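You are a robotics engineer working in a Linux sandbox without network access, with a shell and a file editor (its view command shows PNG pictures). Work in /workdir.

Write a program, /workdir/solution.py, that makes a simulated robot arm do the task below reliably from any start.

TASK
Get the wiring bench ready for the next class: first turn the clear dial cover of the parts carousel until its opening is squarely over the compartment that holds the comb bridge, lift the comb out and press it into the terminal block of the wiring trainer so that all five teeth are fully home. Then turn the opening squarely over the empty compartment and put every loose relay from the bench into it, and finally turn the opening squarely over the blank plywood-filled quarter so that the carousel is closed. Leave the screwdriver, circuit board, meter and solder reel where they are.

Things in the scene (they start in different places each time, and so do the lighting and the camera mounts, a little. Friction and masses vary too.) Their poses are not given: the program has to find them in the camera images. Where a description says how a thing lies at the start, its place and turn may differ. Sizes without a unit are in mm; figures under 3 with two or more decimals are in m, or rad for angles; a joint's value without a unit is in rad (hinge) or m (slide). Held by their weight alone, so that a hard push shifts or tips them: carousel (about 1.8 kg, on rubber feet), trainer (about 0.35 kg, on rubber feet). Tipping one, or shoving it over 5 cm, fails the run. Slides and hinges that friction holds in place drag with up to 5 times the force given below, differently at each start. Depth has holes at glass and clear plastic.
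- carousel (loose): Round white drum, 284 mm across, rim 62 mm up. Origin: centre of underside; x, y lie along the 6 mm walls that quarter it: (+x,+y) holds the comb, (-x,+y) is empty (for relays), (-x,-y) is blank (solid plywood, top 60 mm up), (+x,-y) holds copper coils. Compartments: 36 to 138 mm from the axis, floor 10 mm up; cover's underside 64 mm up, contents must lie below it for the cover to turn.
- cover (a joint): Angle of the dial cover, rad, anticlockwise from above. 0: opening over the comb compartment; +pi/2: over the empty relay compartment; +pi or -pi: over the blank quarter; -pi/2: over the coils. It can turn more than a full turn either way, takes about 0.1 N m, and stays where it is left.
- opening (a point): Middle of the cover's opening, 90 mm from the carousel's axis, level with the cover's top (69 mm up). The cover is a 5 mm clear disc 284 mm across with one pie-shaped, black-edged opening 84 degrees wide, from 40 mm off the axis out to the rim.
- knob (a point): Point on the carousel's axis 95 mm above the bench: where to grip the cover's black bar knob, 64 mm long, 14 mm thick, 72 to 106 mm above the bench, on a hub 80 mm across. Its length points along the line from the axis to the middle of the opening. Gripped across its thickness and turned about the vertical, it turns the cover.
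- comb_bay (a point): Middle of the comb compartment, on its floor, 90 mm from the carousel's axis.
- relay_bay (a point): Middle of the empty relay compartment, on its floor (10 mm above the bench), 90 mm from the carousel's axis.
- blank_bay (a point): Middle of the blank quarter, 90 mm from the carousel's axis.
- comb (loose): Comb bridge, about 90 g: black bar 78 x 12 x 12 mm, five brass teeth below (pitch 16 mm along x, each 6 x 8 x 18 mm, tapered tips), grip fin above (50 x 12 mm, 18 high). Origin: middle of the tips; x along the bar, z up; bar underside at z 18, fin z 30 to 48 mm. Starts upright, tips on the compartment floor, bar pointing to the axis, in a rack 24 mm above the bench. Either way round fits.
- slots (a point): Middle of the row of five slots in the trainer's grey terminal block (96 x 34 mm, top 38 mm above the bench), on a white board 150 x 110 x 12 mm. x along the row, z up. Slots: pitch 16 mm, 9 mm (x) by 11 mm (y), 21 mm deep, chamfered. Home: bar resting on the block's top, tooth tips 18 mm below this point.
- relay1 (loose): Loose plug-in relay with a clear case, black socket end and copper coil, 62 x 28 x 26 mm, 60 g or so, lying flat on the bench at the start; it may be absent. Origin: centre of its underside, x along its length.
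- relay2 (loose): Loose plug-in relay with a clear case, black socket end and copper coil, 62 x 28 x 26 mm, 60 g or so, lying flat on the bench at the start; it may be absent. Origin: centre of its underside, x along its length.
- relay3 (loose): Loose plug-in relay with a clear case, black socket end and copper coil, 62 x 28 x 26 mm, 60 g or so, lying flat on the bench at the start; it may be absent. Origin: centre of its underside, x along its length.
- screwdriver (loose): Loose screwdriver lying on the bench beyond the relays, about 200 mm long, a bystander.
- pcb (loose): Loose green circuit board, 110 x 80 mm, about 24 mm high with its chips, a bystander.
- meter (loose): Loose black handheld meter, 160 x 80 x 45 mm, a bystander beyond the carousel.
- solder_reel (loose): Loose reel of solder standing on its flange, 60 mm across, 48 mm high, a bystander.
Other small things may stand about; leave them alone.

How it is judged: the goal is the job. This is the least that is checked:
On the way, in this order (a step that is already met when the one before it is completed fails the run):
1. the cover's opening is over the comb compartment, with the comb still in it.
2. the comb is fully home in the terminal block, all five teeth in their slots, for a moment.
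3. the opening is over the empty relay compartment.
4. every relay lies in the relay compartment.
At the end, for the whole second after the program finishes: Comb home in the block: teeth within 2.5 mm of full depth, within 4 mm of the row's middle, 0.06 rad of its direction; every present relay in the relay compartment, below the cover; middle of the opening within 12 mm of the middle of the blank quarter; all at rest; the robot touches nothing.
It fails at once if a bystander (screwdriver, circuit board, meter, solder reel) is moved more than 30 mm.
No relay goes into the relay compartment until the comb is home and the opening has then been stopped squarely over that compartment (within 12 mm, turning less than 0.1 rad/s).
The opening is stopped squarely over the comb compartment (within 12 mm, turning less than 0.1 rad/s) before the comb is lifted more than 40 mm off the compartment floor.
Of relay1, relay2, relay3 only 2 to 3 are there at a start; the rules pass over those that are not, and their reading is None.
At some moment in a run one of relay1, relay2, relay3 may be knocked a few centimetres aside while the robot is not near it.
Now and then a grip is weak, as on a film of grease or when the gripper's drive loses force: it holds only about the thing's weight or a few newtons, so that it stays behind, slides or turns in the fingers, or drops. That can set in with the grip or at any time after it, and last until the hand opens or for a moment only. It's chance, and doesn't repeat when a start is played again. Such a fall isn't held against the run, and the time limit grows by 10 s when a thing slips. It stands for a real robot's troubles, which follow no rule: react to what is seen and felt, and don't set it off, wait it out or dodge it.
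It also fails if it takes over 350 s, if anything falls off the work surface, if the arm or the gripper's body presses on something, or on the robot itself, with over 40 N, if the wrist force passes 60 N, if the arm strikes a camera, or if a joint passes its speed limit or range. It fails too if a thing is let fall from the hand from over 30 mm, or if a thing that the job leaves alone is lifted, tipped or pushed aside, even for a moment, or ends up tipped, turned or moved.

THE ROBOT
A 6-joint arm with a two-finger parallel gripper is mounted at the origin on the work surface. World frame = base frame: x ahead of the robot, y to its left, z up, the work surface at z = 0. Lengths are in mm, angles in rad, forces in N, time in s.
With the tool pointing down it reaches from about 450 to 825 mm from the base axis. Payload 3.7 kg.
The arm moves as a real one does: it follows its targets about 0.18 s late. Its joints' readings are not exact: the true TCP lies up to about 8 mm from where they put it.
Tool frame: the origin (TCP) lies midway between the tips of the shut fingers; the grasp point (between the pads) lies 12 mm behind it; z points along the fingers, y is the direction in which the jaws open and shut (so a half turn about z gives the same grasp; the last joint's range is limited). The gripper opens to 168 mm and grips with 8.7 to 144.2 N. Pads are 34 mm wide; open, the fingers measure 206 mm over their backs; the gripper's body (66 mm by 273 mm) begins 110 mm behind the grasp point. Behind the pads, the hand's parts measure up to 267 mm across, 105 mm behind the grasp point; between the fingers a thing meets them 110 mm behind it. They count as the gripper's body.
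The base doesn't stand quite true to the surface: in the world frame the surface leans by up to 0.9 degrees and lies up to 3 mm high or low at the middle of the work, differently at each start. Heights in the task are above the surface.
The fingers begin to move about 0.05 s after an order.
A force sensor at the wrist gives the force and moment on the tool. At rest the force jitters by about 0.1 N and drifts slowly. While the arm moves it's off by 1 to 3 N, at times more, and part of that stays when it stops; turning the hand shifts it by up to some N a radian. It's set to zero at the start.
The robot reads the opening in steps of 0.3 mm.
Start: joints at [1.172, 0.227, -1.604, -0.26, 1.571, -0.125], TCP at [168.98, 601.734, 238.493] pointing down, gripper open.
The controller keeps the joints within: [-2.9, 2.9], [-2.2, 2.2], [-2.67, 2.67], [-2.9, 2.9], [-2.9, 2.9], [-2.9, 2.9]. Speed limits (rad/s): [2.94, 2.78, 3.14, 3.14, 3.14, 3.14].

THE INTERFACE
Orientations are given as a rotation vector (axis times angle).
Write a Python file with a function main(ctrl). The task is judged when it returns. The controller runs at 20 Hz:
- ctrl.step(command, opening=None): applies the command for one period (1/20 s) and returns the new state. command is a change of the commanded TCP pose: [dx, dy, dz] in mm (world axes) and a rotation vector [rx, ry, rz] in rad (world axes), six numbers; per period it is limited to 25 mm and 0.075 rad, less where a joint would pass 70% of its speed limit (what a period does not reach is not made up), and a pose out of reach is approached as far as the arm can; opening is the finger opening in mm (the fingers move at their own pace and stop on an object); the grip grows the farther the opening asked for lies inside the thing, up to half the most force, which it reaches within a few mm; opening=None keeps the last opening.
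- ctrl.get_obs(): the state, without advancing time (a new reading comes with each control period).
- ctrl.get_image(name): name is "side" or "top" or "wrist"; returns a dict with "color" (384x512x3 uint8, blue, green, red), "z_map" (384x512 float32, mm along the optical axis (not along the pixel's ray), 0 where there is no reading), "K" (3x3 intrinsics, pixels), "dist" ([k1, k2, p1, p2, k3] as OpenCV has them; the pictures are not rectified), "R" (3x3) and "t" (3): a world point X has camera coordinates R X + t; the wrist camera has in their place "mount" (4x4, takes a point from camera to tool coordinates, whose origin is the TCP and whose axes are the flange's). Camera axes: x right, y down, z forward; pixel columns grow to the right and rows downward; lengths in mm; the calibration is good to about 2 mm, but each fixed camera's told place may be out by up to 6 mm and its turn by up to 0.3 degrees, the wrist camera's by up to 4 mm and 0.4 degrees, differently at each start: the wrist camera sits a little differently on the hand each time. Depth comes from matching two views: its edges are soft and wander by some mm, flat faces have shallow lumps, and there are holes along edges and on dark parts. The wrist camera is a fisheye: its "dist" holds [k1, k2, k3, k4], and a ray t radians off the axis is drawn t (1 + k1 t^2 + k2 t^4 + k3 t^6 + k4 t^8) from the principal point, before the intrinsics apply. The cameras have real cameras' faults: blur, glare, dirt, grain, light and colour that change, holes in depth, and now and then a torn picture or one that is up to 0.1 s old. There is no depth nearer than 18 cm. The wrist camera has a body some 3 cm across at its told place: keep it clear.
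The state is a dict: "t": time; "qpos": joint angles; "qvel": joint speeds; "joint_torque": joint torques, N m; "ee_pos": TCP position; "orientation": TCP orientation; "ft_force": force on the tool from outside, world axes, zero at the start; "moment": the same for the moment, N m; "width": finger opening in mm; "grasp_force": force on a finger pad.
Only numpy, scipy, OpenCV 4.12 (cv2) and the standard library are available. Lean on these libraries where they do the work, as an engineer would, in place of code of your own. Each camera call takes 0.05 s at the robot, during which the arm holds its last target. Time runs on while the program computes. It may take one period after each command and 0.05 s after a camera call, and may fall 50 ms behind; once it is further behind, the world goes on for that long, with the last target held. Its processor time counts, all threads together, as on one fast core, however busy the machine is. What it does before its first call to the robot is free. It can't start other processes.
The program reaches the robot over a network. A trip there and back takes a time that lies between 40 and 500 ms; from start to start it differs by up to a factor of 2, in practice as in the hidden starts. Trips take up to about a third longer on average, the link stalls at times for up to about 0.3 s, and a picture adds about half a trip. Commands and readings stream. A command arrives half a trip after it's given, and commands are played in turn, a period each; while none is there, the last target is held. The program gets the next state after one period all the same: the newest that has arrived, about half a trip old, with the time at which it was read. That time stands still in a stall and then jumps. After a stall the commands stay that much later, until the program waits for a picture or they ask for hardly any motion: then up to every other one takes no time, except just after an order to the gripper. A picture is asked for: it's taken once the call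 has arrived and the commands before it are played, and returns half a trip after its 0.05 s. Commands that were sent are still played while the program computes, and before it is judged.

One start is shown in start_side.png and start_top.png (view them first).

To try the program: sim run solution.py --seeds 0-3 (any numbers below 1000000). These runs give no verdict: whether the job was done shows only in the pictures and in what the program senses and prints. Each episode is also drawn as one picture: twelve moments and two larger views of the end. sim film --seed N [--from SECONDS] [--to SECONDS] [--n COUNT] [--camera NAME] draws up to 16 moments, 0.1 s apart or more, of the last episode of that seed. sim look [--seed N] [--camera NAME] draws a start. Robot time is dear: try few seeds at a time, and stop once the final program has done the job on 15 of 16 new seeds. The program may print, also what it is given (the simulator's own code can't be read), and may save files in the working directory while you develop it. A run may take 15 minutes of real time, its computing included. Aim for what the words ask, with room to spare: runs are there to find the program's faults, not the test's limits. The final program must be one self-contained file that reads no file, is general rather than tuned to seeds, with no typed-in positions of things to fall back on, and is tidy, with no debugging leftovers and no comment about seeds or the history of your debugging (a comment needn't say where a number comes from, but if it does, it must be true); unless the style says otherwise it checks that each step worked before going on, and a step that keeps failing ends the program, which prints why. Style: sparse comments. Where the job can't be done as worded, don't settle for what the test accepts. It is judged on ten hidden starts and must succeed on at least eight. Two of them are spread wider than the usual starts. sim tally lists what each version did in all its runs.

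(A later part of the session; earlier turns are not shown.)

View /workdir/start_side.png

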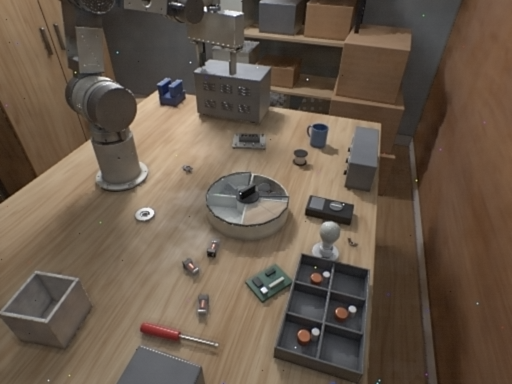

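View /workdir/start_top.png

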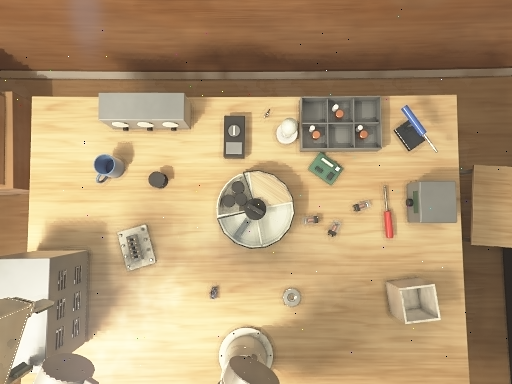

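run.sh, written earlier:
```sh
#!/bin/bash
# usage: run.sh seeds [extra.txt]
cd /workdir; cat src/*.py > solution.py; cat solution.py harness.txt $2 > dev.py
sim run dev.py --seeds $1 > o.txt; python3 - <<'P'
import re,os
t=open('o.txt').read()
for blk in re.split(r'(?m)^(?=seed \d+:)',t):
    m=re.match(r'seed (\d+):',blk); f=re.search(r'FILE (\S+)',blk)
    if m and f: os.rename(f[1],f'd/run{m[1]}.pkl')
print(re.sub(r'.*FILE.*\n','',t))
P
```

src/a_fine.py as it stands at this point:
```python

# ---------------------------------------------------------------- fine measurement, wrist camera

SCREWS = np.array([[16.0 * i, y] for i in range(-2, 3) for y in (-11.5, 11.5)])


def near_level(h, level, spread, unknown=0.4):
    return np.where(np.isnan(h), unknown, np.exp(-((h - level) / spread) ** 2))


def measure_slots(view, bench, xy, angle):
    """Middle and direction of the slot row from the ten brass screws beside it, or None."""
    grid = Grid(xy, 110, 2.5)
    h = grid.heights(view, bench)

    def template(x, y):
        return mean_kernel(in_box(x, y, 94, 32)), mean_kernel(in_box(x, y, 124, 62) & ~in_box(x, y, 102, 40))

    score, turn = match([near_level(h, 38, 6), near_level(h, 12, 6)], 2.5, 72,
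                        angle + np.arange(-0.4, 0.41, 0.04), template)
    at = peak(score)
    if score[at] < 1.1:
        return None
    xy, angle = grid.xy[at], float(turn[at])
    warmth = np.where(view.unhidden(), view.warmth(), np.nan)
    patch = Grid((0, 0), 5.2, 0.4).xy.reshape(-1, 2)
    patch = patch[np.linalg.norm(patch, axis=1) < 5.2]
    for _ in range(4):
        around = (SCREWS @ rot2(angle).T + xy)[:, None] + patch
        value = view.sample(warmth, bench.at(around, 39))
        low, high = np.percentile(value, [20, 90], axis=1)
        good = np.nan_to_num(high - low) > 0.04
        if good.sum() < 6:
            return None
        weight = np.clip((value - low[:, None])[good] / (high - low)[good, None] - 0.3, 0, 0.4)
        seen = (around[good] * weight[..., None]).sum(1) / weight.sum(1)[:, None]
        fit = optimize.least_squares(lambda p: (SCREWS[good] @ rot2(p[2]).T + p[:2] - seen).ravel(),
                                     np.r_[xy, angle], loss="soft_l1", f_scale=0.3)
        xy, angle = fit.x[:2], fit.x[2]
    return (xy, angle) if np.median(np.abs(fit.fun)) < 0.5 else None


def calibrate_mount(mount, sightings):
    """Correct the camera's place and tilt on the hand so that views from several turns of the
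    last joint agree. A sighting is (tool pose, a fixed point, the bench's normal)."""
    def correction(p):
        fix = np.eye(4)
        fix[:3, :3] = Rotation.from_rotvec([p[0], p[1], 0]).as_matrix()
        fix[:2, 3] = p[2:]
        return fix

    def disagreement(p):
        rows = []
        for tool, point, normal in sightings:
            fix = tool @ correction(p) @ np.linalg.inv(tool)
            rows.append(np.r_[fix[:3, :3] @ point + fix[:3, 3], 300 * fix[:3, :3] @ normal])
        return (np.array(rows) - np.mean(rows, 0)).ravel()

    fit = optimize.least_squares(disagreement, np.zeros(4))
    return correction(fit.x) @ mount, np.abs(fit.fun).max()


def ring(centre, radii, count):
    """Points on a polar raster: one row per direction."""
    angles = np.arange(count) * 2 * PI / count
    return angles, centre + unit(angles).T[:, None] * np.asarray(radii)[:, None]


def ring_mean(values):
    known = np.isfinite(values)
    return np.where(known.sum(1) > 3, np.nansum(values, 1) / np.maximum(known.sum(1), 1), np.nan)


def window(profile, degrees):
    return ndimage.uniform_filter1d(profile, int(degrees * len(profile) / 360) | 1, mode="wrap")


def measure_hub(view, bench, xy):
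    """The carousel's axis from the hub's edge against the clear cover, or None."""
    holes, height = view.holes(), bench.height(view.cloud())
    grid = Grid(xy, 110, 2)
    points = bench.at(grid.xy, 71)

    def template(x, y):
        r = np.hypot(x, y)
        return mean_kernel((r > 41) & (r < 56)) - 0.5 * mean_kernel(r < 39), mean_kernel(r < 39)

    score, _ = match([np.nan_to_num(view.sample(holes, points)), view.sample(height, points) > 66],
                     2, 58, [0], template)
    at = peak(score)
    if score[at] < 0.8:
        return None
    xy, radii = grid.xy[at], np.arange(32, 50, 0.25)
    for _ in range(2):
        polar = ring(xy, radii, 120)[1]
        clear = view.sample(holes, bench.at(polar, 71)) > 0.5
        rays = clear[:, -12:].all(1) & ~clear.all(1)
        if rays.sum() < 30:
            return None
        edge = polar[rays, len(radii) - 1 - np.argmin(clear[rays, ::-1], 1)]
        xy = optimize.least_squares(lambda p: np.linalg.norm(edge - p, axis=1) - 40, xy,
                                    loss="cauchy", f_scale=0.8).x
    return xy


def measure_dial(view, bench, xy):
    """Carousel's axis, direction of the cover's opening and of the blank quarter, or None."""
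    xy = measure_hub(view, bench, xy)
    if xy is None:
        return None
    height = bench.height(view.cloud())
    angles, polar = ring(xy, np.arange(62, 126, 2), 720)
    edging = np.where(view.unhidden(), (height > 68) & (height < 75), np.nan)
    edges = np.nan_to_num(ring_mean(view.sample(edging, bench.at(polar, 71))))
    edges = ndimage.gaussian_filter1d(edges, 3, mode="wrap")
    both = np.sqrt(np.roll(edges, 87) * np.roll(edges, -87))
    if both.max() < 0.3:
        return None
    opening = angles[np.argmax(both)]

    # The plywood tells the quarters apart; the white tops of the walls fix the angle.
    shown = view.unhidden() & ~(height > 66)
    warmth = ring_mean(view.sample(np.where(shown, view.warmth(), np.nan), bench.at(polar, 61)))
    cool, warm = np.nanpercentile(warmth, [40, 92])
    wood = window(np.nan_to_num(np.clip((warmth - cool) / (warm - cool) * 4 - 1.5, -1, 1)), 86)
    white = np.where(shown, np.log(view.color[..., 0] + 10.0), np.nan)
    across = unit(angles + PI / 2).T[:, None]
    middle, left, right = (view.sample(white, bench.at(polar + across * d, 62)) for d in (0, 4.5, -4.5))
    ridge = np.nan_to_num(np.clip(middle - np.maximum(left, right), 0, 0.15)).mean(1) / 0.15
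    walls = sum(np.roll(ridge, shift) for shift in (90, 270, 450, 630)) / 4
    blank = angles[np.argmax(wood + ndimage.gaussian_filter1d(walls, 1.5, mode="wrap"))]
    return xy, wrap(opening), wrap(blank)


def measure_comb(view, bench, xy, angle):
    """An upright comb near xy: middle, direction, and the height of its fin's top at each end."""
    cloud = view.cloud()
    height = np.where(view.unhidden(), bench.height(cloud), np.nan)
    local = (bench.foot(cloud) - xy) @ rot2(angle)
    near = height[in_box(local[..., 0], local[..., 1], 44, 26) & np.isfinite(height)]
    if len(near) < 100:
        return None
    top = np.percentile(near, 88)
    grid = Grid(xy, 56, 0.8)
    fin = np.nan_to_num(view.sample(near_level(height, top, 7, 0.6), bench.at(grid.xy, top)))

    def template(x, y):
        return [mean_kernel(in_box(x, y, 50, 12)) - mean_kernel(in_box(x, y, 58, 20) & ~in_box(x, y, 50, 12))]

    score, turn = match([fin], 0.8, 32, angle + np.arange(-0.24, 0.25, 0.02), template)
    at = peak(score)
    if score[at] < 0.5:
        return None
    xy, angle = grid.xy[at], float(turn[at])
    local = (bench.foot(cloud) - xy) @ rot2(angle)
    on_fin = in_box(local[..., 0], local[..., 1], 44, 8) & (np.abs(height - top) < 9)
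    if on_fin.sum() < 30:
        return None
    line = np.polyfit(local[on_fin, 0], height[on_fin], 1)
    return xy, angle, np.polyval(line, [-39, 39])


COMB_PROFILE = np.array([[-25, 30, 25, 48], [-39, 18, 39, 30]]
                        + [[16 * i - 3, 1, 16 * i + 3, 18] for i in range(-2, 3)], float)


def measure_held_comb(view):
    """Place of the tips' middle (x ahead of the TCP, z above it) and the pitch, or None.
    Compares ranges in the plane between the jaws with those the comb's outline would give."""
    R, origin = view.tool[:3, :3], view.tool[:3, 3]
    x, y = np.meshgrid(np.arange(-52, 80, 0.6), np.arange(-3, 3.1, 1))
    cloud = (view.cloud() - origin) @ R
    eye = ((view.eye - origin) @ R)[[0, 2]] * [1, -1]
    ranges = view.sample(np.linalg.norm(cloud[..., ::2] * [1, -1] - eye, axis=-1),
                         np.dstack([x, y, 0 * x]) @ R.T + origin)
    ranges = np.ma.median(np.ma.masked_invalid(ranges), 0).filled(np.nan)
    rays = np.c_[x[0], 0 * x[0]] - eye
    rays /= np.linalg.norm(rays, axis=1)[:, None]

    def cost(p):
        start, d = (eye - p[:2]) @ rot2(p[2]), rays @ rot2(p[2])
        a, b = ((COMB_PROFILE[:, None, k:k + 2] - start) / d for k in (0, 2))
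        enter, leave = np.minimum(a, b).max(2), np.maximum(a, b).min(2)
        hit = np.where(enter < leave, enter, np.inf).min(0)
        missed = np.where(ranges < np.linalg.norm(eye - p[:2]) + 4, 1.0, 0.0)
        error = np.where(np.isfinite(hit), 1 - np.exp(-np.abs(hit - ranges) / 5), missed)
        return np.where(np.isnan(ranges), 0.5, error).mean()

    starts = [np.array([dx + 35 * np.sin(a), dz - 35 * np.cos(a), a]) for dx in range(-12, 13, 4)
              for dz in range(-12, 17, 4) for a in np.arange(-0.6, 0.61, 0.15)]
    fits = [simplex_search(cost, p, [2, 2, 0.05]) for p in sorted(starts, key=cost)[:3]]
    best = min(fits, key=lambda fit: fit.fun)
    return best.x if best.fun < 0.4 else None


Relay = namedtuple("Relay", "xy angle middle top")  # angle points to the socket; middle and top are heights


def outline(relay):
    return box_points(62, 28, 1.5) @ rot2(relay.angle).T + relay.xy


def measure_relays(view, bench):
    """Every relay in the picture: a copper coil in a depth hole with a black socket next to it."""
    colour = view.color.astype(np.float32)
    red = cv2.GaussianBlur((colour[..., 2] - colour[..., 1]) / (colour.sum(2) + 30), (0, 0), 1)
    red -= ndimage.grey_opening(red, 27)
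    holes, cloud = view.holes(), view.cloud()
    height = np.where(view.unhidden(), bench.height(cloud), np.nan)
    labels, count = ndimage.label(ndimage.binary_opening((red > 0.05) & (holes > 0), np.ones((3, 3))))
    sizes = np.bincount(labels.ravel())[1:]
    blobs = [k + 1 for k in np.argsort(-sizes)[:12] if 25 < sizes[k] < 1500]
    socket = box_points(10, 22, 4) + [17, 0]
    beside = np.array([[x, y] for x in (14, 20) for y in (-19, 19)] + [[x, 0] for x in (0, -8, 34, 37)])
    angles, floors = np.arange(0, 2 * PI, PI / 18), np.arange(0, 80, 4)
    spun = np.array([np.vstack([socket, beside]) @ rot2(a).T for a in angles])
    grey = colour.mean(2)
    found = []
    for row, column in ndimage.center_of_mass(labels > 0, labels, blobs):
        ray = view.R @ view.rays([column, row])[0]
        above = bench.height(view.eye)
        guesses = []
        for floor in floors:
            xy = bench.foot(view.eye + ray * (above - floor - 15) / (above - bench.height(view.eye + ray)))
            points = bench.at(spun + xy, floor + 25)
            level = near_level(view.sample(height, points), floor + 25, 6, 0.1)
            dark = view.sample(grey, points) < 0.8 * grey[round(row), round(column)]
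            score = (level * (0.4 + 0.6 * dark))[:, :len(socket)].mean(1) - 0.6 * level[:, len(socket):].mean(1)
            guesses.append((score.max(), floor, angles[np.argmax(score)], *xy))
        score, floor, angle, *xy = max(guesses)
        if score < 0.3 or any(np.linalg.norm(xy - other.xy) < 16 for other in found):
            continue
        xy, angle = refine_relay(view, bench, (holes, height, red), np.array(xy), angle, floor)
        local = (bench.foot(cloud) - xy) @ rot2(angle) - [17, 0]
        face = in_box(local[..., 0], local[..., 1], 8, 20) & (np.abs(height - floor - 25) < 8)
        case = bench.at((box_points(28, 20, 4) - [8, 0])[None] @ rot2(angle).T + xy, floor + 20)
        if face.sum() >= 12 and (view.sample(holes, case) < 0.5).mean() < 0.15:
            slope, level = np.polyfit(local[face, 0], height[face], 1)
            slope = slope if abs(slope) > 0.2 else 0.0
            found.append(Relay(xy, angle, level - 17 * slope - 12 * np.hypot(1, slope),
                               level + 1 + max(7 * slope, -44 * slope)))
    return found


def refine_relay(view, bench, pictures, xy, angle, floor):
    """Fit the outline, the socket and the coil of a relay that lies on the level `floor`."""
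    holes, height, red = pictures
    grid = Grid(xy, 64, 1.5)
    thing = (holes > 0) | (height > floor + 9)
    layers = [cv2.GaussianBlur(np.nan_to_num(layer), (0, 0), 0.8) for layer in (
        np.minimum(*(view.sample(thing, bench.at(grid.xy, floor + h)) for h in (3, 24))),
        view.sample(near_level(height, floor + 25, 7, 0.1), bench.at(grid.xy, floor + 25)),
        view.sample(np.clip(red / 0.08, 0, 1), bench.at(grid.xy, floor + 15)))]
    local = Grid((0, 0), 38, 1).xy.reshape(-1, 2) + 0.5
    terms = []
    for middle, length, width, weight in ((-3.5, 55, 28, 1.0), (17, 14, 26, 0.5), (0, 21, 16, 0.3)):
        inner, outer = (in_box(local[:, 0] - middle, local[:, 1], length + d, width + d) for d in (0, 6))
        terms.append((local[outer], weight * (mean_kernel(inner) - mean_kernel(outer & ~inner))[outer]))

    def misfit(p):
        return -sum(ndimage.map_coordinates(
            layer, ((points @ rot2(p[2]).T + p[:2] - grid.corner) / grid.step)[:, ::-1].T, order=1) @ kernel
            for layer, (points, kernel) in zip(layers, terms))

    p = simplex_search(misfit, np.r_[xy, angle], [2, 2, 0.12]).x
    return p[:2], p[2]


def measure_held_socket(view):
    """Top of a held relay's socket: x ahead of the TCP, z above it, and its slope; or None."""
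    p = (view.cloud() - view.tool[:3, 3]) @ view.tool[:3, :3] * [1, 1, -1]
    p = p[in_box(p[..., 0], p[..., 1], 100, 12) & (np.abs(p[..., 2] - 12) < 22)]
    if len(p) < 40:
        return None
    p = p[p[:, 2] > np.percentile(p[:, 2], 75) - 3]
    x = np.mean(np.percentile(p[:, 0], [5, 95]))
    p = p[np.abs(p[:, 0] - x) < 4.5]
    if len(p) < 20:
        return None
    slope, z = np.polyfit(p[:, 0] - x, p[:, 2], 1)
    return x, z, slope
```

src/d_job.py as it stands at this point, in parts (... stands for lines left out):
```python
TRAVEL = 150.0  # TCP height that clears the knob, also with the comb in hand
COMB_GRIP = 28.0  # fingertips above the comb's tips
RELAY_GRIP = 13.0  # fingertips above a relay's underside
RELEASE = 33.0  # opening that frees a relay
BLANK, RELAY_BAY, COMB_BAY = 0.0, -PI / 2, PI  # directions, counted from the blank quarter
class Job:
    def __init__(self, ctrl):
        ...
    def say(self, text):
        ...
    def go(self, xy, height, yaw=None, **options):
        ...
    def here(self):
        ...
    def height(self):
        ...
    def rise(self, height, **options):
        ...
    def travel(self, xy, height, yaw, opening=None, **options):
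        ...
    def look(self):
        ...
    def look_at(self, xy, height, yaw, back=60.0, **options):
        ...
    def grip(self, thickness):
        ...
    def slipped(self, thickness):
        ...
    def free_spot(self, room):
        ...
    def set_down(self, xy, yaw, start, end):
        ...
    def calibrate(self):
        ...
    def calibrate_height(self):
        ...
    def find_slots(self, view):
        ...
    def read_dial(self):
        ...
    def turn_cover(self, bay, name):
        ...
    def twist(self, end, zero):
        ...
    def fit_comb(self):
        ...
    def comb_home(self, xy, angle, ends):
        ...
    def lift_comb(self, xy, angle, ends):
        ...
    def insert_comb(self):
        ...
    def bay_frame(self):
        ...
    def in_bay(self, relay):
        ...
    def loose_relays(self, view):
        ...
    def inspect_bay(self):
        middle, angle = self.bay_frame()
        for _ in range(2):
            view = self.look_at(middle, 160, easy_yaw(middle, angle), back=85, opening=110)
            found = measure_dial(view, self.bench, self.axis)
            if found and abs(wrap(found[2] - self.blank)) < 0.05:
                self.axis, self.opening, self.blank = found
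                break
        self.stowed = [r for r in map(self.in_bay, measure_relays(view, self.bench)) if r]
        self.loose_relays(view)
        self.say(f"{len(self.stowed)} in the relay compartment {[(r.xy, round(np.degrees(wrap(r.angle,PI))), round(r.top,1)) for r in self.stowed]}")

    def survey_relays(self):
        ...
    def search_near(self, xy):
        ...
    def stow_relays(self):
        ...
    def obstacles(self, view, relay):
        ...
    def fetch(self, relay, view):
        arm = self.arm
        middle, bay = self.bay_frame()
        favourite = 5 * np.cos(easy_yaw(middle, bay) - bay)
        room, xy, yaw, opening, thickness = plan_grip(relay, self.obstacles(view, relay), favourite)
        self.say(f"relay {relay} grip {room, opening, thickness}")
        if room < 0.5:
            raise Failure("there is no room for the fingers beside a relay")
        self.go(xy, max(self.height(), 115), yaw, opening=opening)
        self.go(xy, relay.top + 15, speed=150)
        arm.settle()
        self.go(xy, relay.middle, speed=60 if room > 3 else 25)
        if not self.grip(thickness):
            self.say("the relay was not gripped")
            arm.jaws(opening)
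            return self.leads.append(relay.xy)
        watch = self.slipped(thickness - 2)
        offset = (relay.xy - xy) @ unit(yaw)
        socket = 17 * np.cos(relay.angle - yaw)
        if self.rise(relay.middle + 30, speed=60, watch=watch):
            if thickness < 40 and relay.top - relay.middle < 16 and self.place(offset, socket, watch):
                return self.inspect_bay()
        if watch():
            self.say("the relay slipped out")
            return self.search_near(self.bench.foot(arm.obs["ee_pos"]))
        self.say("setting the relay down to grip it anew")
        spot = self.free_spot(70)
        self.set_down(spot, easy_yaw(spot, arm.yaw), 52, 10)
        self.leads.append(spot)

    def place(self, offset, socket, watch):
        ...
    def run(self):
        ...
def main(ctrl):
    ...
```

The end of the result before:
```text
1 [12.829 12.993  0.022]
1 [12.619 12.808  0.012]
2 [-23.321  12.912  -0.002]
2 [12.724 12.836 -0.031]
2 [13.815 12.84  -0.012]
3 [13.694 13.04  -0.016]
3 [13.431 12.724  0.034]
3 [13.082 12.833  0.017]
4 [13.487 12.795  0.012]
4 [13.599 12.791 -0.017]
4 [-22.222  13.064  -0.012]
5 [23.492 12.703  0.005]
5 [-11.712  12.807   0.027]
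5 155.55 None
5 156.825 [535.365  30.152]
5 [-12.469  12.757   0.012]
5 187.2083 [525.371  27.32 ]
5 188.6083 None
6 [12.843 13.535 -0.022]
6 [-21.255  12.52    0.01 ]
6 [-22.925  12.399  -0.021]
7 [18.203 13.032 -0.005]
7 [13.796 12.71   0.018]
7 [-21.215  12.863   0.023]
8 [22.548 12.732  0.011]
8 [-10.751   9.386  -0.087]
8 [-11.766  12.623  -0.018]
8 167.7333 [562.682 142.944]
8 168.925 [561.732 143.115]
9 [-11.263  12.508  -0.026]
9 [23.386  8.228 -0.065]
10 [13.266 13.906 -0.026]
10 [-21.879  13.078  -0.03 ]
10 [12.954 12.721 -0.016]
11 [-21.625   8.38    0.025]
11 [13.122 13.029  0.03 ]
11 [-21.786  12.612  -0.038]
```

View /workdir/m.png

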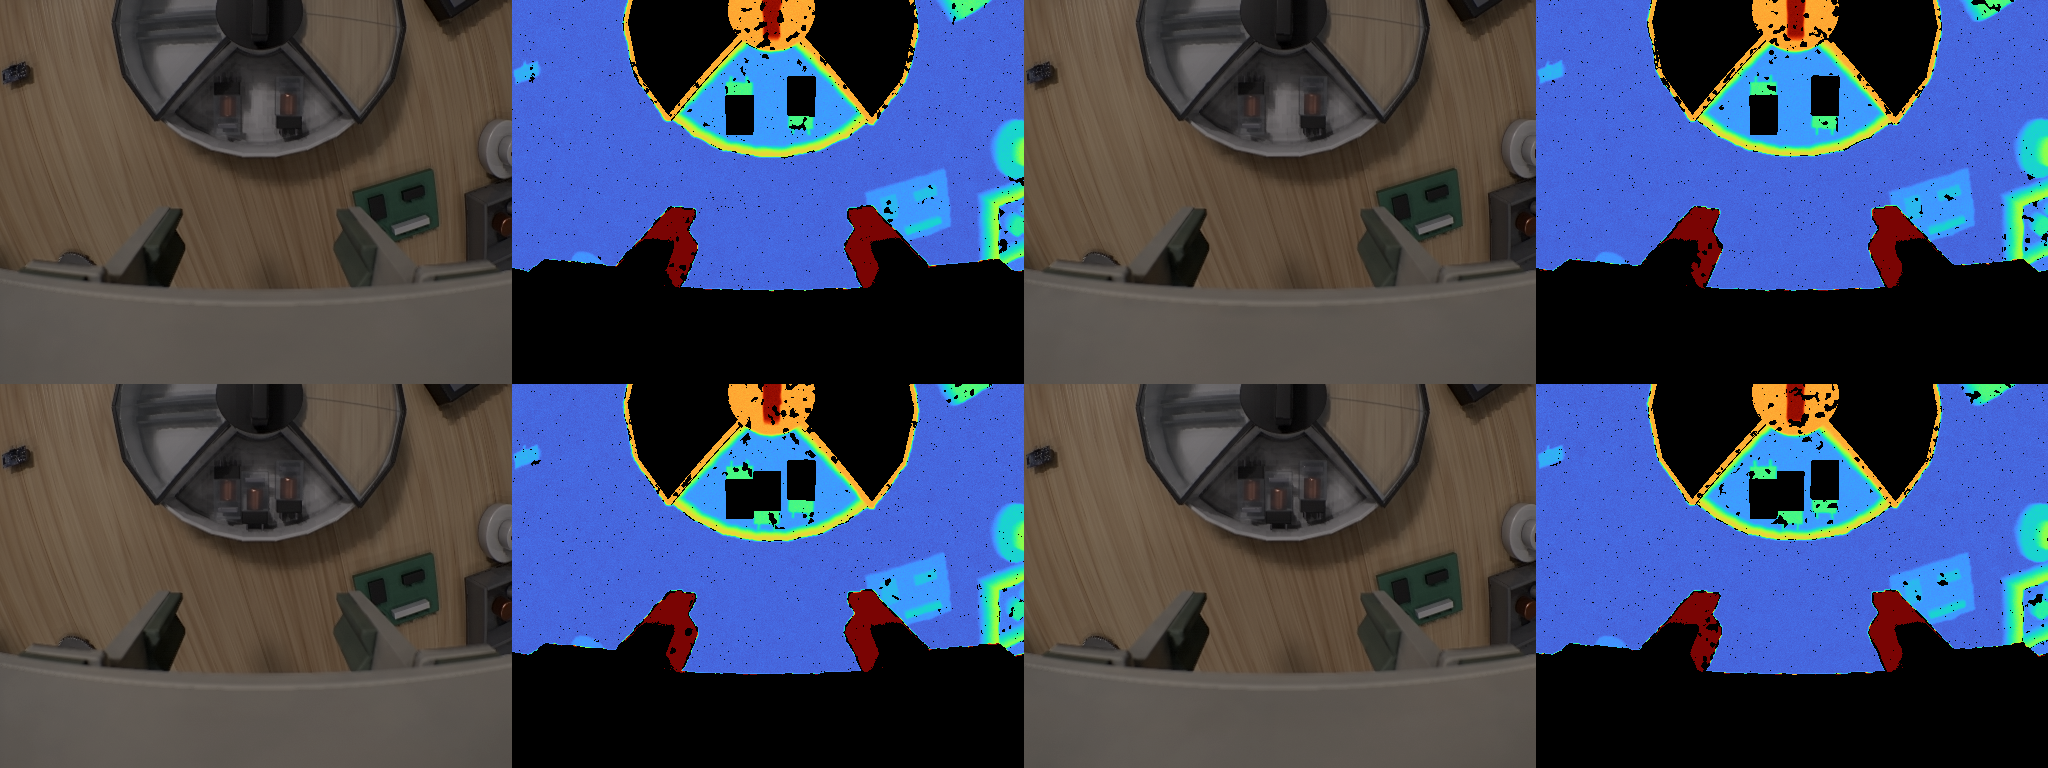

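```bash
cd /workdir; python3 - <<'E'
s=open('src/a_fine.py').read()
s=s.replace('''    holes, height = view.holes(), bench.height(view.cloud())
    grid = Grid(xy, 110, 2)''','''    holes, height = view.holes(), bench.height(view.cloud())
    specks = (holes > 0) & ~ndimage.binary_opening(holes != 0, np.ones((3, 3)), iterations=3)
    holes[specks] = 0
    grid = Grid(xy, 110, 2)''')
s=s.replace('''view.sample(height, points) > 66],
                     2, 58''','''view.sample((height > 66) | specks, points) > 0.5],
                     2, 58''')
s=s.replace('''    edging = np.where(view.unhidden(), (height > 68) & (height < 75), np.nan)
''','''    edging = np.where(view.unhidden(), (height > 68) & (height < 75), np.nan)
''').replace("if both.max() < 0.3:","if both.max() < 0.25:")
open('src/a_fine.py','w').write(s)
s=open('src/d_job.py').read()
i=s.index("        for _ in range(2):\n            view = self.look_at(middle"); j=s.index("        self.stowed = [r for r in map")
s=s[:i]+'''        yaw = easy_yaw(middle, angle)
        view = self.look_at(middle, 170, yaw, back=55 + 30 * np.cos(yaw - angle), opening=120)
        found = measure_dial(view, self.bench, self.axis)
        self.say(f"dial {found and (found[0] - self.axis, np.degrees(wrap(found[2] - self.blank)), np.degrees(wrap(found[1] - angle)))}")
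        if found and abs(wrap(found[2] - self.blank)) < 0.05 and np.linalg.norm(found[0] - self.axis) < 6:
            self.axis, self.opening, self.blank = found
'''+s[j:]
s=s.replace('self.say(f"relay {relay} grip {room, opening, thickness}")','self.say(f"relay {np.hstack(relay)} grip {round(room,1), opening, thickness}")')
open('src/d_job.py','w').write(s)
E
python3 - <<'E'
exec(open('lib.py').read())
for s in range(1,12):
    V,L=load(s); o=[]
    for v in V:
        if v.name=='wrist' and 105<v.width<115:
            r=measure_dial(v,v.b,v.job['axis']); o.append(None if r is None else r[0])
    m=np.median([x for x in o if x is not None],0); print(s,[None if x is None else round(float(np.linalg.norm(x-m)),1) for x in o])
E
time ./run.sh 12-19
```

```text
1 [0.5, 0.6, 0.5, 0.5, 0.7, 0.3, 0.3, 1.3, 1.1]
2 [0.4, 0.7, 0.2, 0.3, 0.6, 0.5, 0.6, 0.4, 0.3, 0.3, 0.2, 0.4]
3 [0.3, 0.2, 0.4, 0.5, 0.4, 0.5, 0.5, 0.3, 0.3, 0.2, 0.4, 0.5]
4 [0.7, 0.2, 0.6, 0.1, 0.1, 0.1, 0.1, 0.0, 0.4]
5 [1.4, 0.7, 1.3, 0.7, 1.9, 1.9, None, 2.6, None, None, 0.2, 1.2]
6 [0.6, 0.2, 0.9, 0.2, 0.0, 0.1, 0.1, 0.5, 0.5]
7 [0.2, 0.6, 0.4, 0.9, 0.2, 0.6, 0.2, 0.7, 1.4]
8 [1.2, 0.2, 1.1, 0.4, 1.3, 1.4, None, None, 0.4, 2.0]
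9 [1.0, 0.9, 0.4, 1.1, 0.2, 0.3, 0.4, 0.4, 1.7, 2.0]
10 [0.2, 0.6, 0.5, 0.3, 0.4, 0.6, 0.4, 0.4, 0.7]
11 [0.9, 0.4, 0.9, 0.1, 0.2, 0.1, 0.1, 0.0, 0.7]
seed 12: ran (195.85 s, 4.88 s of it while the program computed)
  peaks (forces smoothed over 0.04 s; joint_speed as a share of its limit): {'wrist_N': 24.28, 'joint_speed': 0.39}
  printed:
      16.9 s  camera calibrated from 3 views, misfit 0.09 mm
      31.1 s  camera height corrected by -4.1 mm
      35.3 s  opening is 113.5 degrees from the comb compartment
      38.9 s  hub [-0.53 -0.4 ]
      51.9 s  opening is -0.0 degrees from the comb compartment
      57.0 s  comb (array([510.18,  70.69]), 1.7740559577941895, array([58.46, 57.98]))
      61.5 s  the comb was not gripped
      65.9 s  comb (array([509.38,  70.69]), 1.7740559577941895, array([58.45, 58.22]))
      77.4 s  held [ -0.01 -27.44  -0.  ] 11.665999999999999
      90.3 s  teeth are 16.8 mm in
      94.7 s  comb (array([433.55, 295.89]), 0.2200469821691513, array([68.42, 68.23]))
      94.7 s  comb stands 0.4 mm proud, 1.1 mm off the row's middle
      99.0 s  opening is 90.5 degrees from the relay compartment
     101.9 s  hub [ 0.21 -0.04]
     114.9 s  opening is 0.0 degrees from the relay compartment
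     121.1 s  relay [ 606.25 -276.62    2.53   13.06   26.06] grip (10.1, 44, 27)
     127.7 s  place [ 98. -32.] 180.0 10.0 True
     133.4 s  socket [-11.29  12.72  -0.  ] expected -12.0
     139.8 s  down 23.10007408078103 [-5.23  0.66 23.73] 27.63
     144.9 s  dial (array([0.42, 0.17]), 0.0, 0.0)
     144.9 s  1 in the relay compartment [(array([ 91.61, -32.98]), -1, 36.3)]
     148.9 s  relay [ 449.16 -430.45    5.46   12.97   25.97] grip (23.2, 44, 27)
     155.2 s  place [98. 32.] 180.0 10.0 True
     161.2 s  socket [23.24 12.44  0.  ] expected 22.000000000000014
     167.7 s  down 23.051348537557217 [-5.04  1.14 21.67] 27.63
     172.6 s  dial (array([-0.12, -0.13]), 0.0, 0.0)
     172.6 s  2 in the relay compartment [(array([ 92.06, -33.2 ]), -1, 36.5), (array([92.66, 31.12]), 0, 36.3)]
     179.3 s  opening is 90.0 degrees from the blank quarter
     181.8 s  hub [ 0.13 -0.75]
     194.1 s  opening is 0.0 degrees from the blank quarter
     194.1 s  done
seed 13: ran (197.52 s, 4.35 s of it while the program computed)
  peaks (forces smoothed over 0.04 s; joint_speed as a share of its limit): {'wrist_N': 26.4, 'joint_speed': 0.36}
  printed:
      16.4 s  camera calibrated from 3 views, misfit 0.24 mm
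      29.0 s  camera height corrected by -2.5 mm
      33.0 s  opening is -160.0 degrees from the comb compartment
      36.2 s  hub [ 0.07 -0.27]
      51.0 s  opening is 0.0 degrees from the comb compartment
      55.4 s  comb (array([573.63, 129.31]), 0.7068583369255066, array([58.48, 58.41]))
      66.4 s  held [ -0.66 -27.62   0.  ] 11.665999999999999
      78.3 s  teeth are 17.1 mm in
      82.7 s  comb (array([496.86, 385.28]), 0.8308928608894348, array([68.42, 68.57]))
      82.7 s  comb stands 0.6 mm proud, 1.0 mm off the row's middle
      86.8 s  opening is 89.5 degrees from the relay compartment
      89.2 s  hub [ 0.12 -0.44]
     102.0 s  opening is 1.0 degrees from the relay compartment
     109.3 s  relay [ 430.45 -164.38    2.22   13.     26.  ] grip (58.3, 44, 27)
     115.9 s  place [ 98. -32.] 180.0 10.0 True
     121.4 s  socket [-11.32  12.94   0.  ] expected -11.99999999999999
     128.0 s  down 22.90634359861157 [-3.86 -0.59 17.16] 27.63
     132.9 s  dial (array([ 0.02, -1.18]), 0.0, -0.5000000000000707)
     132.9 s  1 in the relay compartment [(array([ 94.58, -33.23]), 0, 36.0)]
     139.7 s  relay [ 552.49 -327.88    5.11   13.16   26.16] grip (9.1, 44, 27)
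     145.2 s  the relay was not gripped
     149.2 s  relay [ 552.96 -327.62    5.1    13.15   26.15] grip (8.8, 44, 27)
     155.7 s  place [97. 32.] 180.00000000000003 10.0 True
     162.3 s  socket [23.54 12.69  0.01] expected 21.999999999999993
     169.0 s  down 23.263093293551343 [-5.56 -0.32 23.87] 27.63
     173.9 s  dial (array([-0.27, -0.12]), 0.0, -0.5000000000000707)
     173.9 s  2 in the relay compartment [(array([ 93.84, -33.19]), 0, 36.1), (array([91.36, 31.85]), 0, 36.5)]
     181.1 s  opening is 90.5 degrees from the blank quarter
     184.0 s  hub [ 0.04 -0.93]
     195.9 s  opening is 0.0 degrees from the blank quarter
     195.9 s  done
seed 14: ran (180.08 s, 4.02 s of it while the program computed)
  peaks (forces smoothed over 0.04 s; joint_speed as a share of its limit): {'wrist_N': 32.28, 'joint_speed': 0.36}
  printed:
      14.9 s  camera calibrated from 3 views, misfit 0.06 mm
      26.1 s  camera height corrected by -1.8 mm
      29.7 s  opening is 72.5 degrees from the comb compartment
      34.1 s  hub [-0.39  0.12]
      46.0 s  opening is 0.5 degrees from the comb compartment
      48.6 s  comb (array([625.17, 122.07]), -1.1102230246251565e-16, array([58.57, 58.21]))
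      60.2 s  held [  0.57 -27.55   0.  ] 11.665999999999999
      70.9 s  teeth are 17.1 mm in
      75.0 s  comb (array([387.73, 359.03]), 2.195641040802002, array([68.42, 68.37]))
      75.0 s  comb stands 0.4 mm proud, 0.7 mm off the row's middle
      78.8 s  opening is 90.5 degrees from the relay compartment
      82.2 s  hub [-0.2   0.89]
      93.7 s  opening is 0.5 degrees from the relay compartment
     100.8 s  relay [ 431.04 -262.47    5.08   12.86   25.86] grip (68.8, 44, 27)
     107.3 s  place [98. 32.] 360.0 10.0 True
     113.7 s  socket [13.34 13.18  0.  ] expected 11.999999999999979
     120.0 s  down 22.446966447434605 [-3.24 -1.48 10.23] 27.63
     125.0 s  dial (array([-0.26, -1.11]), 0.0, -0.4999999999999689)
     125.0 s  1 in the relay compartment [(array([96.28, 31.99]), 0, 36.3)]
     129.9 s  relay [ 358.36 -376.03    3.04   12.88   25.88] grip (99.0, 44, 27)
     136.6 s  place [ 97. -32.] 360.0 10.0 True
     143.7 s  socket [-22.57  13.26  -0.  ] expected -21.999999999999986
     150.0 s  down 22.518594380009517 [-2.88 -1.09  9.21] 27.63
     154.9 s  dial (array([-0.03,  0.08]), 0.0, -0.4999999999999689)
     154.9 s  2 in the relay compartment [(array([ 92.88, -31.22]), 0, 36.5), (array([96.32, 32.08]), 0, 36.2)]
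     163.1 s  opening is 90.5 degrees from the blank quarter
     166.4 s  hub [ 0.38 -1.14]
     178.5 s  opening is 0.0 degrees from the blank quarter
     178.5 s  done
seed 15: ran (219.19 s, 3.5 s of it while the program computed)
  peaks (forces smoothed over 0.04 s; joint_speed as a share of its limit): {'wrist_N': 25.39, 'joint_speed': 0.36}
  printed:
      14.7 s  camera calibrated from 3 views, misfit 0.09 mm
      28.1 s  camera height corrected by -4.4 mm
      32.2 s  opening is 144.0 degrees from the comb compartment
      38.2 s  hub [0.36 0.33]
      52.1 s  opening is 0.0 degrees from the comb compartment
      55.0 s  comb (array([705.01,  85.78]), 6.096292495727539, array([58.49, 57.97]))
      67.4 s  held [  0.95 -27.58   0.  ] 11.665999999999999
      79.0 s  teeth are 17.1 mm in
      83.3 s  comb (array([423.81, 443.25]), 3.053877592086792, array([68.25, 68.37]))
      83.3 s  comb stands 0.4 mm proud, 0.3 mm off the row's middle
      87.5 s  opening is 90.5 degrees from the relay compartment
      90.0 s  hub [-0.09  0.7 ]
     101.5 s  opening is 0.5 degrees from the relay compartment
     108.4 s  relay [ 478.23 -162.39    4.07   12.81   25.81] grip (91.9, 44, 27)
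     115.8 s  place [ 98. -32.] 0.0 10.0 True
     121.8 s  socket [-23.09  12.7   -0.01] expected -22.000000000000007
     128.3 s  down 22.63268902535475 [-2.27 -0.42  9.23] 27.63
     133.4 s  dial (array([-0.1, -0.7]), 0.0, -0.4999999999999689)
     133.4 s  1 in the relay compartment [(array([ 94.02, -30.99]), 0, 36.2)]
     137.9 s  relay [ 492.59 -320.36    4.36   12.94   25.94] grip (96.1, 44, 27)
     145.0 s  place [98. 32.] 0.0 10.0 True
     151.8 s  socket [13.34 12.75 -0.01] expected 12.0
     158.4 s  down 22.74562084000116 [-2.68 -0.63 10.86] 27.63
     163.4 s  dial (array([ 0.02, -0.25]), 0.0, -0.4999999999999689)
     163.4 s  2 in the relay compartment [(array([ 94.16, -30.97]), 0, 36.2), (array([94.83, 32.94]), 1, 36.1)]
     170.6 s  relay [ 587.23 -458.95    5.46   12.84   25.84] grip (4.1, 39, 27)
     176.7 s  place [89.  1.] 0.0 10.0 False
     184.0 s  socket [23.58 12.34  0.01] expected 21.99999999999999
     192.6 s  down 37.90456334663487 [0.31 0.14 0.45] 27.63
     197.3 s  dial (array([-0.01,  0.36]), 0.0, -0.4999999999999689)
     197.3 s  3 in the relay compartment [(array([ 93.79, -31.87]), 0, 36.2), (array([94.71, 32.91]), 0, 36.3), (array([94.01, -0.55]), 1, 36.2)]
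     200.2 s  opening is 90.5 degrees from the blank quarter
     205.0 s  hub [ 0.04 -0.27]
     217.6 s  opening is 0.0 degrees from the blank quarter
     217.6 s  done
seed 16: ran (216.26 s, 4.2 s of it while the program computed)
  peaks (forces smoothed over 0.04 s; joint_speed as a share of its limit): {'wrist_N': 30.53, 'joint_speed': 0.38}
  printed:
      15.4 s  camera calibrated from 3 views, misfit 0.05 mm
      27.5 s  camera height corrected by -3.1 mm
      31.3 s  opening is 168.5 degrees from the comb compartment
      35.9 s  hub [-0.26 -0.24]
      50.1 s  opening is 0.0 degrees from the comb compartment
      52.9 s  comb (array([536.23,   2.5 ]), 4.482949256896973, array([58.35, 58.4 ]))
      64.6 s  held [ -1.35 -28.18  -0.  ] 11.665999999999999
      76.0 s  teeth are 16.5 mm in
      80.0 s  comb (array([389.12, 346.4 ]), 2.5415866374969482, array([68.42, 68.44]))
      80.0 s  comb stands 0.4 mm proud, 1.0 mm off the row's middle
      84.1 s  opening is 90.0 degrees from the relay compartment
      86.3 s  hub [0.4  0.81]
      98.8 s  opening is 0.5 degrees from the relay compartment
     104.8 s  relay [ 417.28 -192.22    4.27   12.77   25.77] grip (34.2, 44, 27)
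     111.1 s  the relay was not gripped
     115.8 s  relay [ 417.11 -192.19    4.28   12.75   25.75] grip (34.4, 44, 27)
     123.2 s  place [ 98. -32.] 4.770832022195275e-15 10.0 True
     128.7 s  socket [13.39 13.04  0.02] expected 12.000000000000004
     134.9 s  down 22.936446570183662 [-4.25  0.57 12.56] 27.63
     140.0 s  dial (array([-0.03,  0.04]), 0.0, -0.5000000000000707)
     140.0 s  1 in the relay compartment [(array([ 93.05, -31.55]), -1, 36.3)]
     144.0 s  relay [ 416.01 -286.64    3.56   12.97   25.97] grip (76.5, 44, 27)
     150.9 s  place [98. 32.] -6.3611093629270335e-15 10.0 True
     157.1 s  socket [-23.26  12.93   0.01] expected -21.99999999999999
     163.4 s  down 22.790483546273876 [-3.73  0.33 11.47] 27.63
     168.5 s  dial (array([-0.06, -0.24]), 0.0, -0.5000000000000707)
     168.5 s  2 in the relay compartment [(array([91.68, 33.21]), 0, 36.1), (array([ 93. , -31.3]), 0, 36.4)]
     172.7 s  relay [ 516.75 -401.63    2.48   13.07   26.07] grip (19.8, 44, 27)
     178.7 s  place [104.   1.] 3.1805546814635168e-15 10.0 False
     185.0 s  socket [-22.23  12.66   0.02] expected -21.999999999999975
     193.3 s  down 38.39605112317425 [-0.94  0.3  -0.05] 27.63
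     198.2 s  dial (array([0.07, 0.12]), 0.0, -0.5000000000000707)
     198.2 s  3 in the relay compartment [(array([91.14, 33.44]), -1, 36.2), (array([99.84, -0.25]), -1, 36.5), (array([ 92.87, -31.79]), -1, 36.3)]
     200.8 s  opening is 90.5 degrees from the blank quarter
     202.8 s  hub [-0.3  -0.49]
     214.7 s  opening is -0.5 degrees from the blank quarter
     214.7 s  done
seed 17: ran (183.22 s, 3.78 s of it while the program computed)
  peaks (forces smoothed over 0.04 s; joint_speed as a share of its limit): {'wrist_N': 21.54, 'joint_speed': 0.37}
  printed:
      14.6 s  camera calibrated from 3 views, misfit 0.09 mm
      26.1 s  camera height corrected by -3.1 mm
      30.1 s  opening is 54.5 degrees from the comb compartment
      33.5 s  hub [-0.39 -0.18]
      43.9 s  opening is 0.0 degrees from the comb compartment
      46.6 s  comb (array([488.55,  15.98]), 3.708824634552002, array([58.57, 58.44]))
      58.6 s  held [ -0.9  -27.64  -0.  ] 11.665999999999999
      69.1 s  teeth are 16.6 mm in
      73.1 s  comb (array([428.66, 425.73]), 2.9133427143096924, array([68.52, 68.48]))
      73.1 s  comb stands 0.5 mm proud, 0.3 mm off the row's middle
      77.1 s  opening is 90.0 degrees from the relay compartment
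      80.3 s  hub [0.52 0.5 ]
      92.2 s  opening is 0.5 degrees from the relay compartment
      99.1 s  relay [ 401.02 -330.85    6.     13.     26.  ] grip (99.0, 44, 27)
     104.7 s  the relay was not gripped
     108.6 s  relay [ 401.4  -330.16    6.     12.9    25.9 ] grip (99.0, 44, 27)
     115.1 s  place [ 98. -32.] 0.0 10.0 True
     120.5 s  socket [13.15 12.86 -0.01] expected 11.999999999999979
     126.8 s  down 23.019713811135684 [-3.06  0.97 15.74] 27.63
     131.8 s  dial (array([-0.71,  0.38]), 0.0, 0.0)
     131.8 s  1 in the relay compartment [(array([ 93.  , -32.47]), 0, 36.1)]
     135.6 s  relay [ 574.22 -389.2     0.68   13.17   26.17] grip (61.7, 44, 27)
     142.8 s  place [98. 32.] 0.0 10.0 True
     148.5 s  socket [11.84 12.71  0.  ] expected 12.000000000000046
     154.6 s  down 23.43843940376804 [-2.66  0.64 15.56] 27.63
     159.6 s  dial (array([ 0.03, -0.3 ]), 0.0, -0.5000000000000707)
     159.6 s  2 in the relay compartment [(array([ 92.56, -32.26]), 0, 36.2), (array([91.14, 31.66]), -1, 36.4)]
     166.6 s  opening is 90.0 degrees from the blank quarter
     169.3 s  hub [ 0.19 -0.94]
     181.6 s  opening is 0.5 degrees from the blank quarter
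     181.6 s  done
seed 18: ran (206.62 s, 4.08 s of it while the program computed)
  peaks (forces smoothed over 0.04 s; joint_speed as a share of its limit): {'wrist_N': 29.19, 'joint_speed': 0.39}
  printed:
      14.7 s  camera calibrated from 3 views, misfit 0.12 mm
      25.7 s  camera height corrected by -2.7 mm
      29.3 s  opening is 64.5 degrees from the comb compartment
      31.5 s  hub [-0.16 -0.34]
      42.5 s  opening is -0.0 degrees from the comb compartment
      47.0 s  comb (array([495.55, 231.07]), 2.195481538772583, array([58.52, 58.48]))
      57.5 s  held [  0.55 -26.92  -0.  ] 11.972999999999999
      68.8 s  teeth are 21.5 mm in
      72.8 s  comb (array([334.42, 358.12]), 0.28221696615219116, array([68.43, 68.66]))
      72.8 s  comb stands 0.7 mm proud, 0.4 mm off the row's middle
      76.5 s  opening is 90.5 degrees from the relay compartment
      78.9 s  hub [0.02 0.01]
      90.1 s  opening is 0.0 degrees from the relay compartment
      96.0 s  relay [ 547.61 -331.67   -0.05   13.15   26.15] grip (6.1, 76, 60)
     102.9 s  setting the relay down to grip it anew
     124.2 s  relay [ 521.53 -362.79    2.71   12.83   25.83] grip (32.2, 44, 27)
     130.4 s  place [ 98. -32.] 180.0 10.0 True
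     136.8 s  socket [-11.58  13.38   0.  ] expected -11.999999999999964
     142.9 s  down 22.833448264666604 [-6.75 -1.88 23.08] 27.63
     147.3 s  dial (array([0.77, 0.68]), 0.0, -0.4999999999999689)
     147.3 s  1 in the relay compartment [(array([ 94.27, -33.68]), -1, 36.6)]
    stopped: the relays could not all be stowed
seed 19: ran (208.11 s, 3.97 s of it while the program computed)
  peaks (forces smoothed over 0.04 s; joint_speed as a share of its limit): {'wrist_N': 26.67, 'joint_speed': 0.36}
  printed:
      15.3 s  camera calibrated from 3 views, misfit 0.06 mm
      27.2 s  camera height corrected by -1.2 mm
      31.6 s  opening is 118.5 degrees from the comb compartment
      35.9 s  hub [-0.64 -0.18]
      49.2 s  opening is 0.5 degrees from the comb compartment
      51.8 s  comb (array([559.96,  42.79]), 0.7853981852531433, array([58.31, 58.4 ]))
      63.7 s  held [ -0.87 -27.87  -0.  ] 11.665999999999999
      74.9 s  teeth are 16.7 mm in
      79.3 s  comb (array([396.51, 383.97]), 2.9213063716888428, array([68.1 , 68.61]))
      79.3 s  comb stands 0.6 mm proud, 1.2 mm off the row's middle
      83.7 s  opening is 90.5 degrees from the relay compartment
      86.8 s  hub [ 0.4 -0. ]
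      98.8 s  opening is 0.5 degrees from the relay compartment
     104.9 s  relay [ 507.35 -267.61    0.73   13.29   26.29] grip (65.7, 44, 27)
     112.2 s  place [ 98. -32.] 180.0 10.0 True
     118.0 s  socket [21.93 12.84 -0.01] expected 21.999999999999993
     124.4 s  down 23.14306354128025 [-5.86  0.21 23.29] 27.63
     129.3 s  dial (array([-0.32, -1.13]), 0.5000000000000198, -0.5000000000000707)
     129.3 s  1 in the relay compartment [(array([ 94.51, -34.64]), -1, 36.5)]
     133.2 s  relay [ 319.98 -293.71    4.52   12.99   25.99] grip (99.0, 44, 27)
     140.2 s  place [98. 32.] 180.0 10.0 True
     145.6 s  socket [23.32 12.79  0.03] expected 22.00000000000002
     152.2 s  down 23.068122857742566 [-3.9   0.7  14.91] 27.63
     157.1 s  dial (array([-0.1 , -0.02]), -0.5000000000000198, -1.0000000000000395)
     157.1 s  2 in the relay compartment [(array([ 94.64, -33.21]), 0, 36.6), (array([92.62, 32.96]), 0, 36.6)]
     161.4 s  relay [ 442.06 -450.41    3.3    12.86   25.86] grip (7.9, 44, 27)
     168.5 s  place [99.  0.] 180.0 10.0 False
     175.2 s  socket [-11.01  10.07  -0.04] expected -11.999999999999986
     185.2 s  down 38.4016487694971 [ 0.16 -0.71 -1.13] 27.63
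     189.6 s  dial (array([-0.11,  0.11]), 0.5000000000000198, 0.0)
     189.6 s  3 in the relay compartment [(array([96.41, -0.69]), 1, 36.1), (array([ 94.69, -34.47]), -1, 36.6), (array([92.56, 32.2 ]), 0, 36.4)]
     192.4 s  opening is 90.0 degrees from the blank quarter
     194.6 s  hub [ 0.28 -0.22]
     206.5 s  opening is 0.5 degrees from the blank quarter
     206.5 s  done
seed 12 drawn, picture: /workdir/pics/film_38_12.png
seed 13 drawn, picture: /workdir/pics/film_38_13.png
seed 14 drawn, picture: /workdir/pics/film_38_14.png
seed 15 drawn, picture: /workdir/pics/film_38_15.png
seed 16 drawn, picture: /workdir/pics/film_38_16.png
seed 17 drawn, picture: /workdir/pics/film_38_17.png
seed 18 drawn, picture: /workdir/pics/film_38_18.png
seed 19 drawn, picture: /workdir/pics/film_38_19.png
8 run


real	8m33.524s
user	0m0.058s
sys	0m0.035s
```

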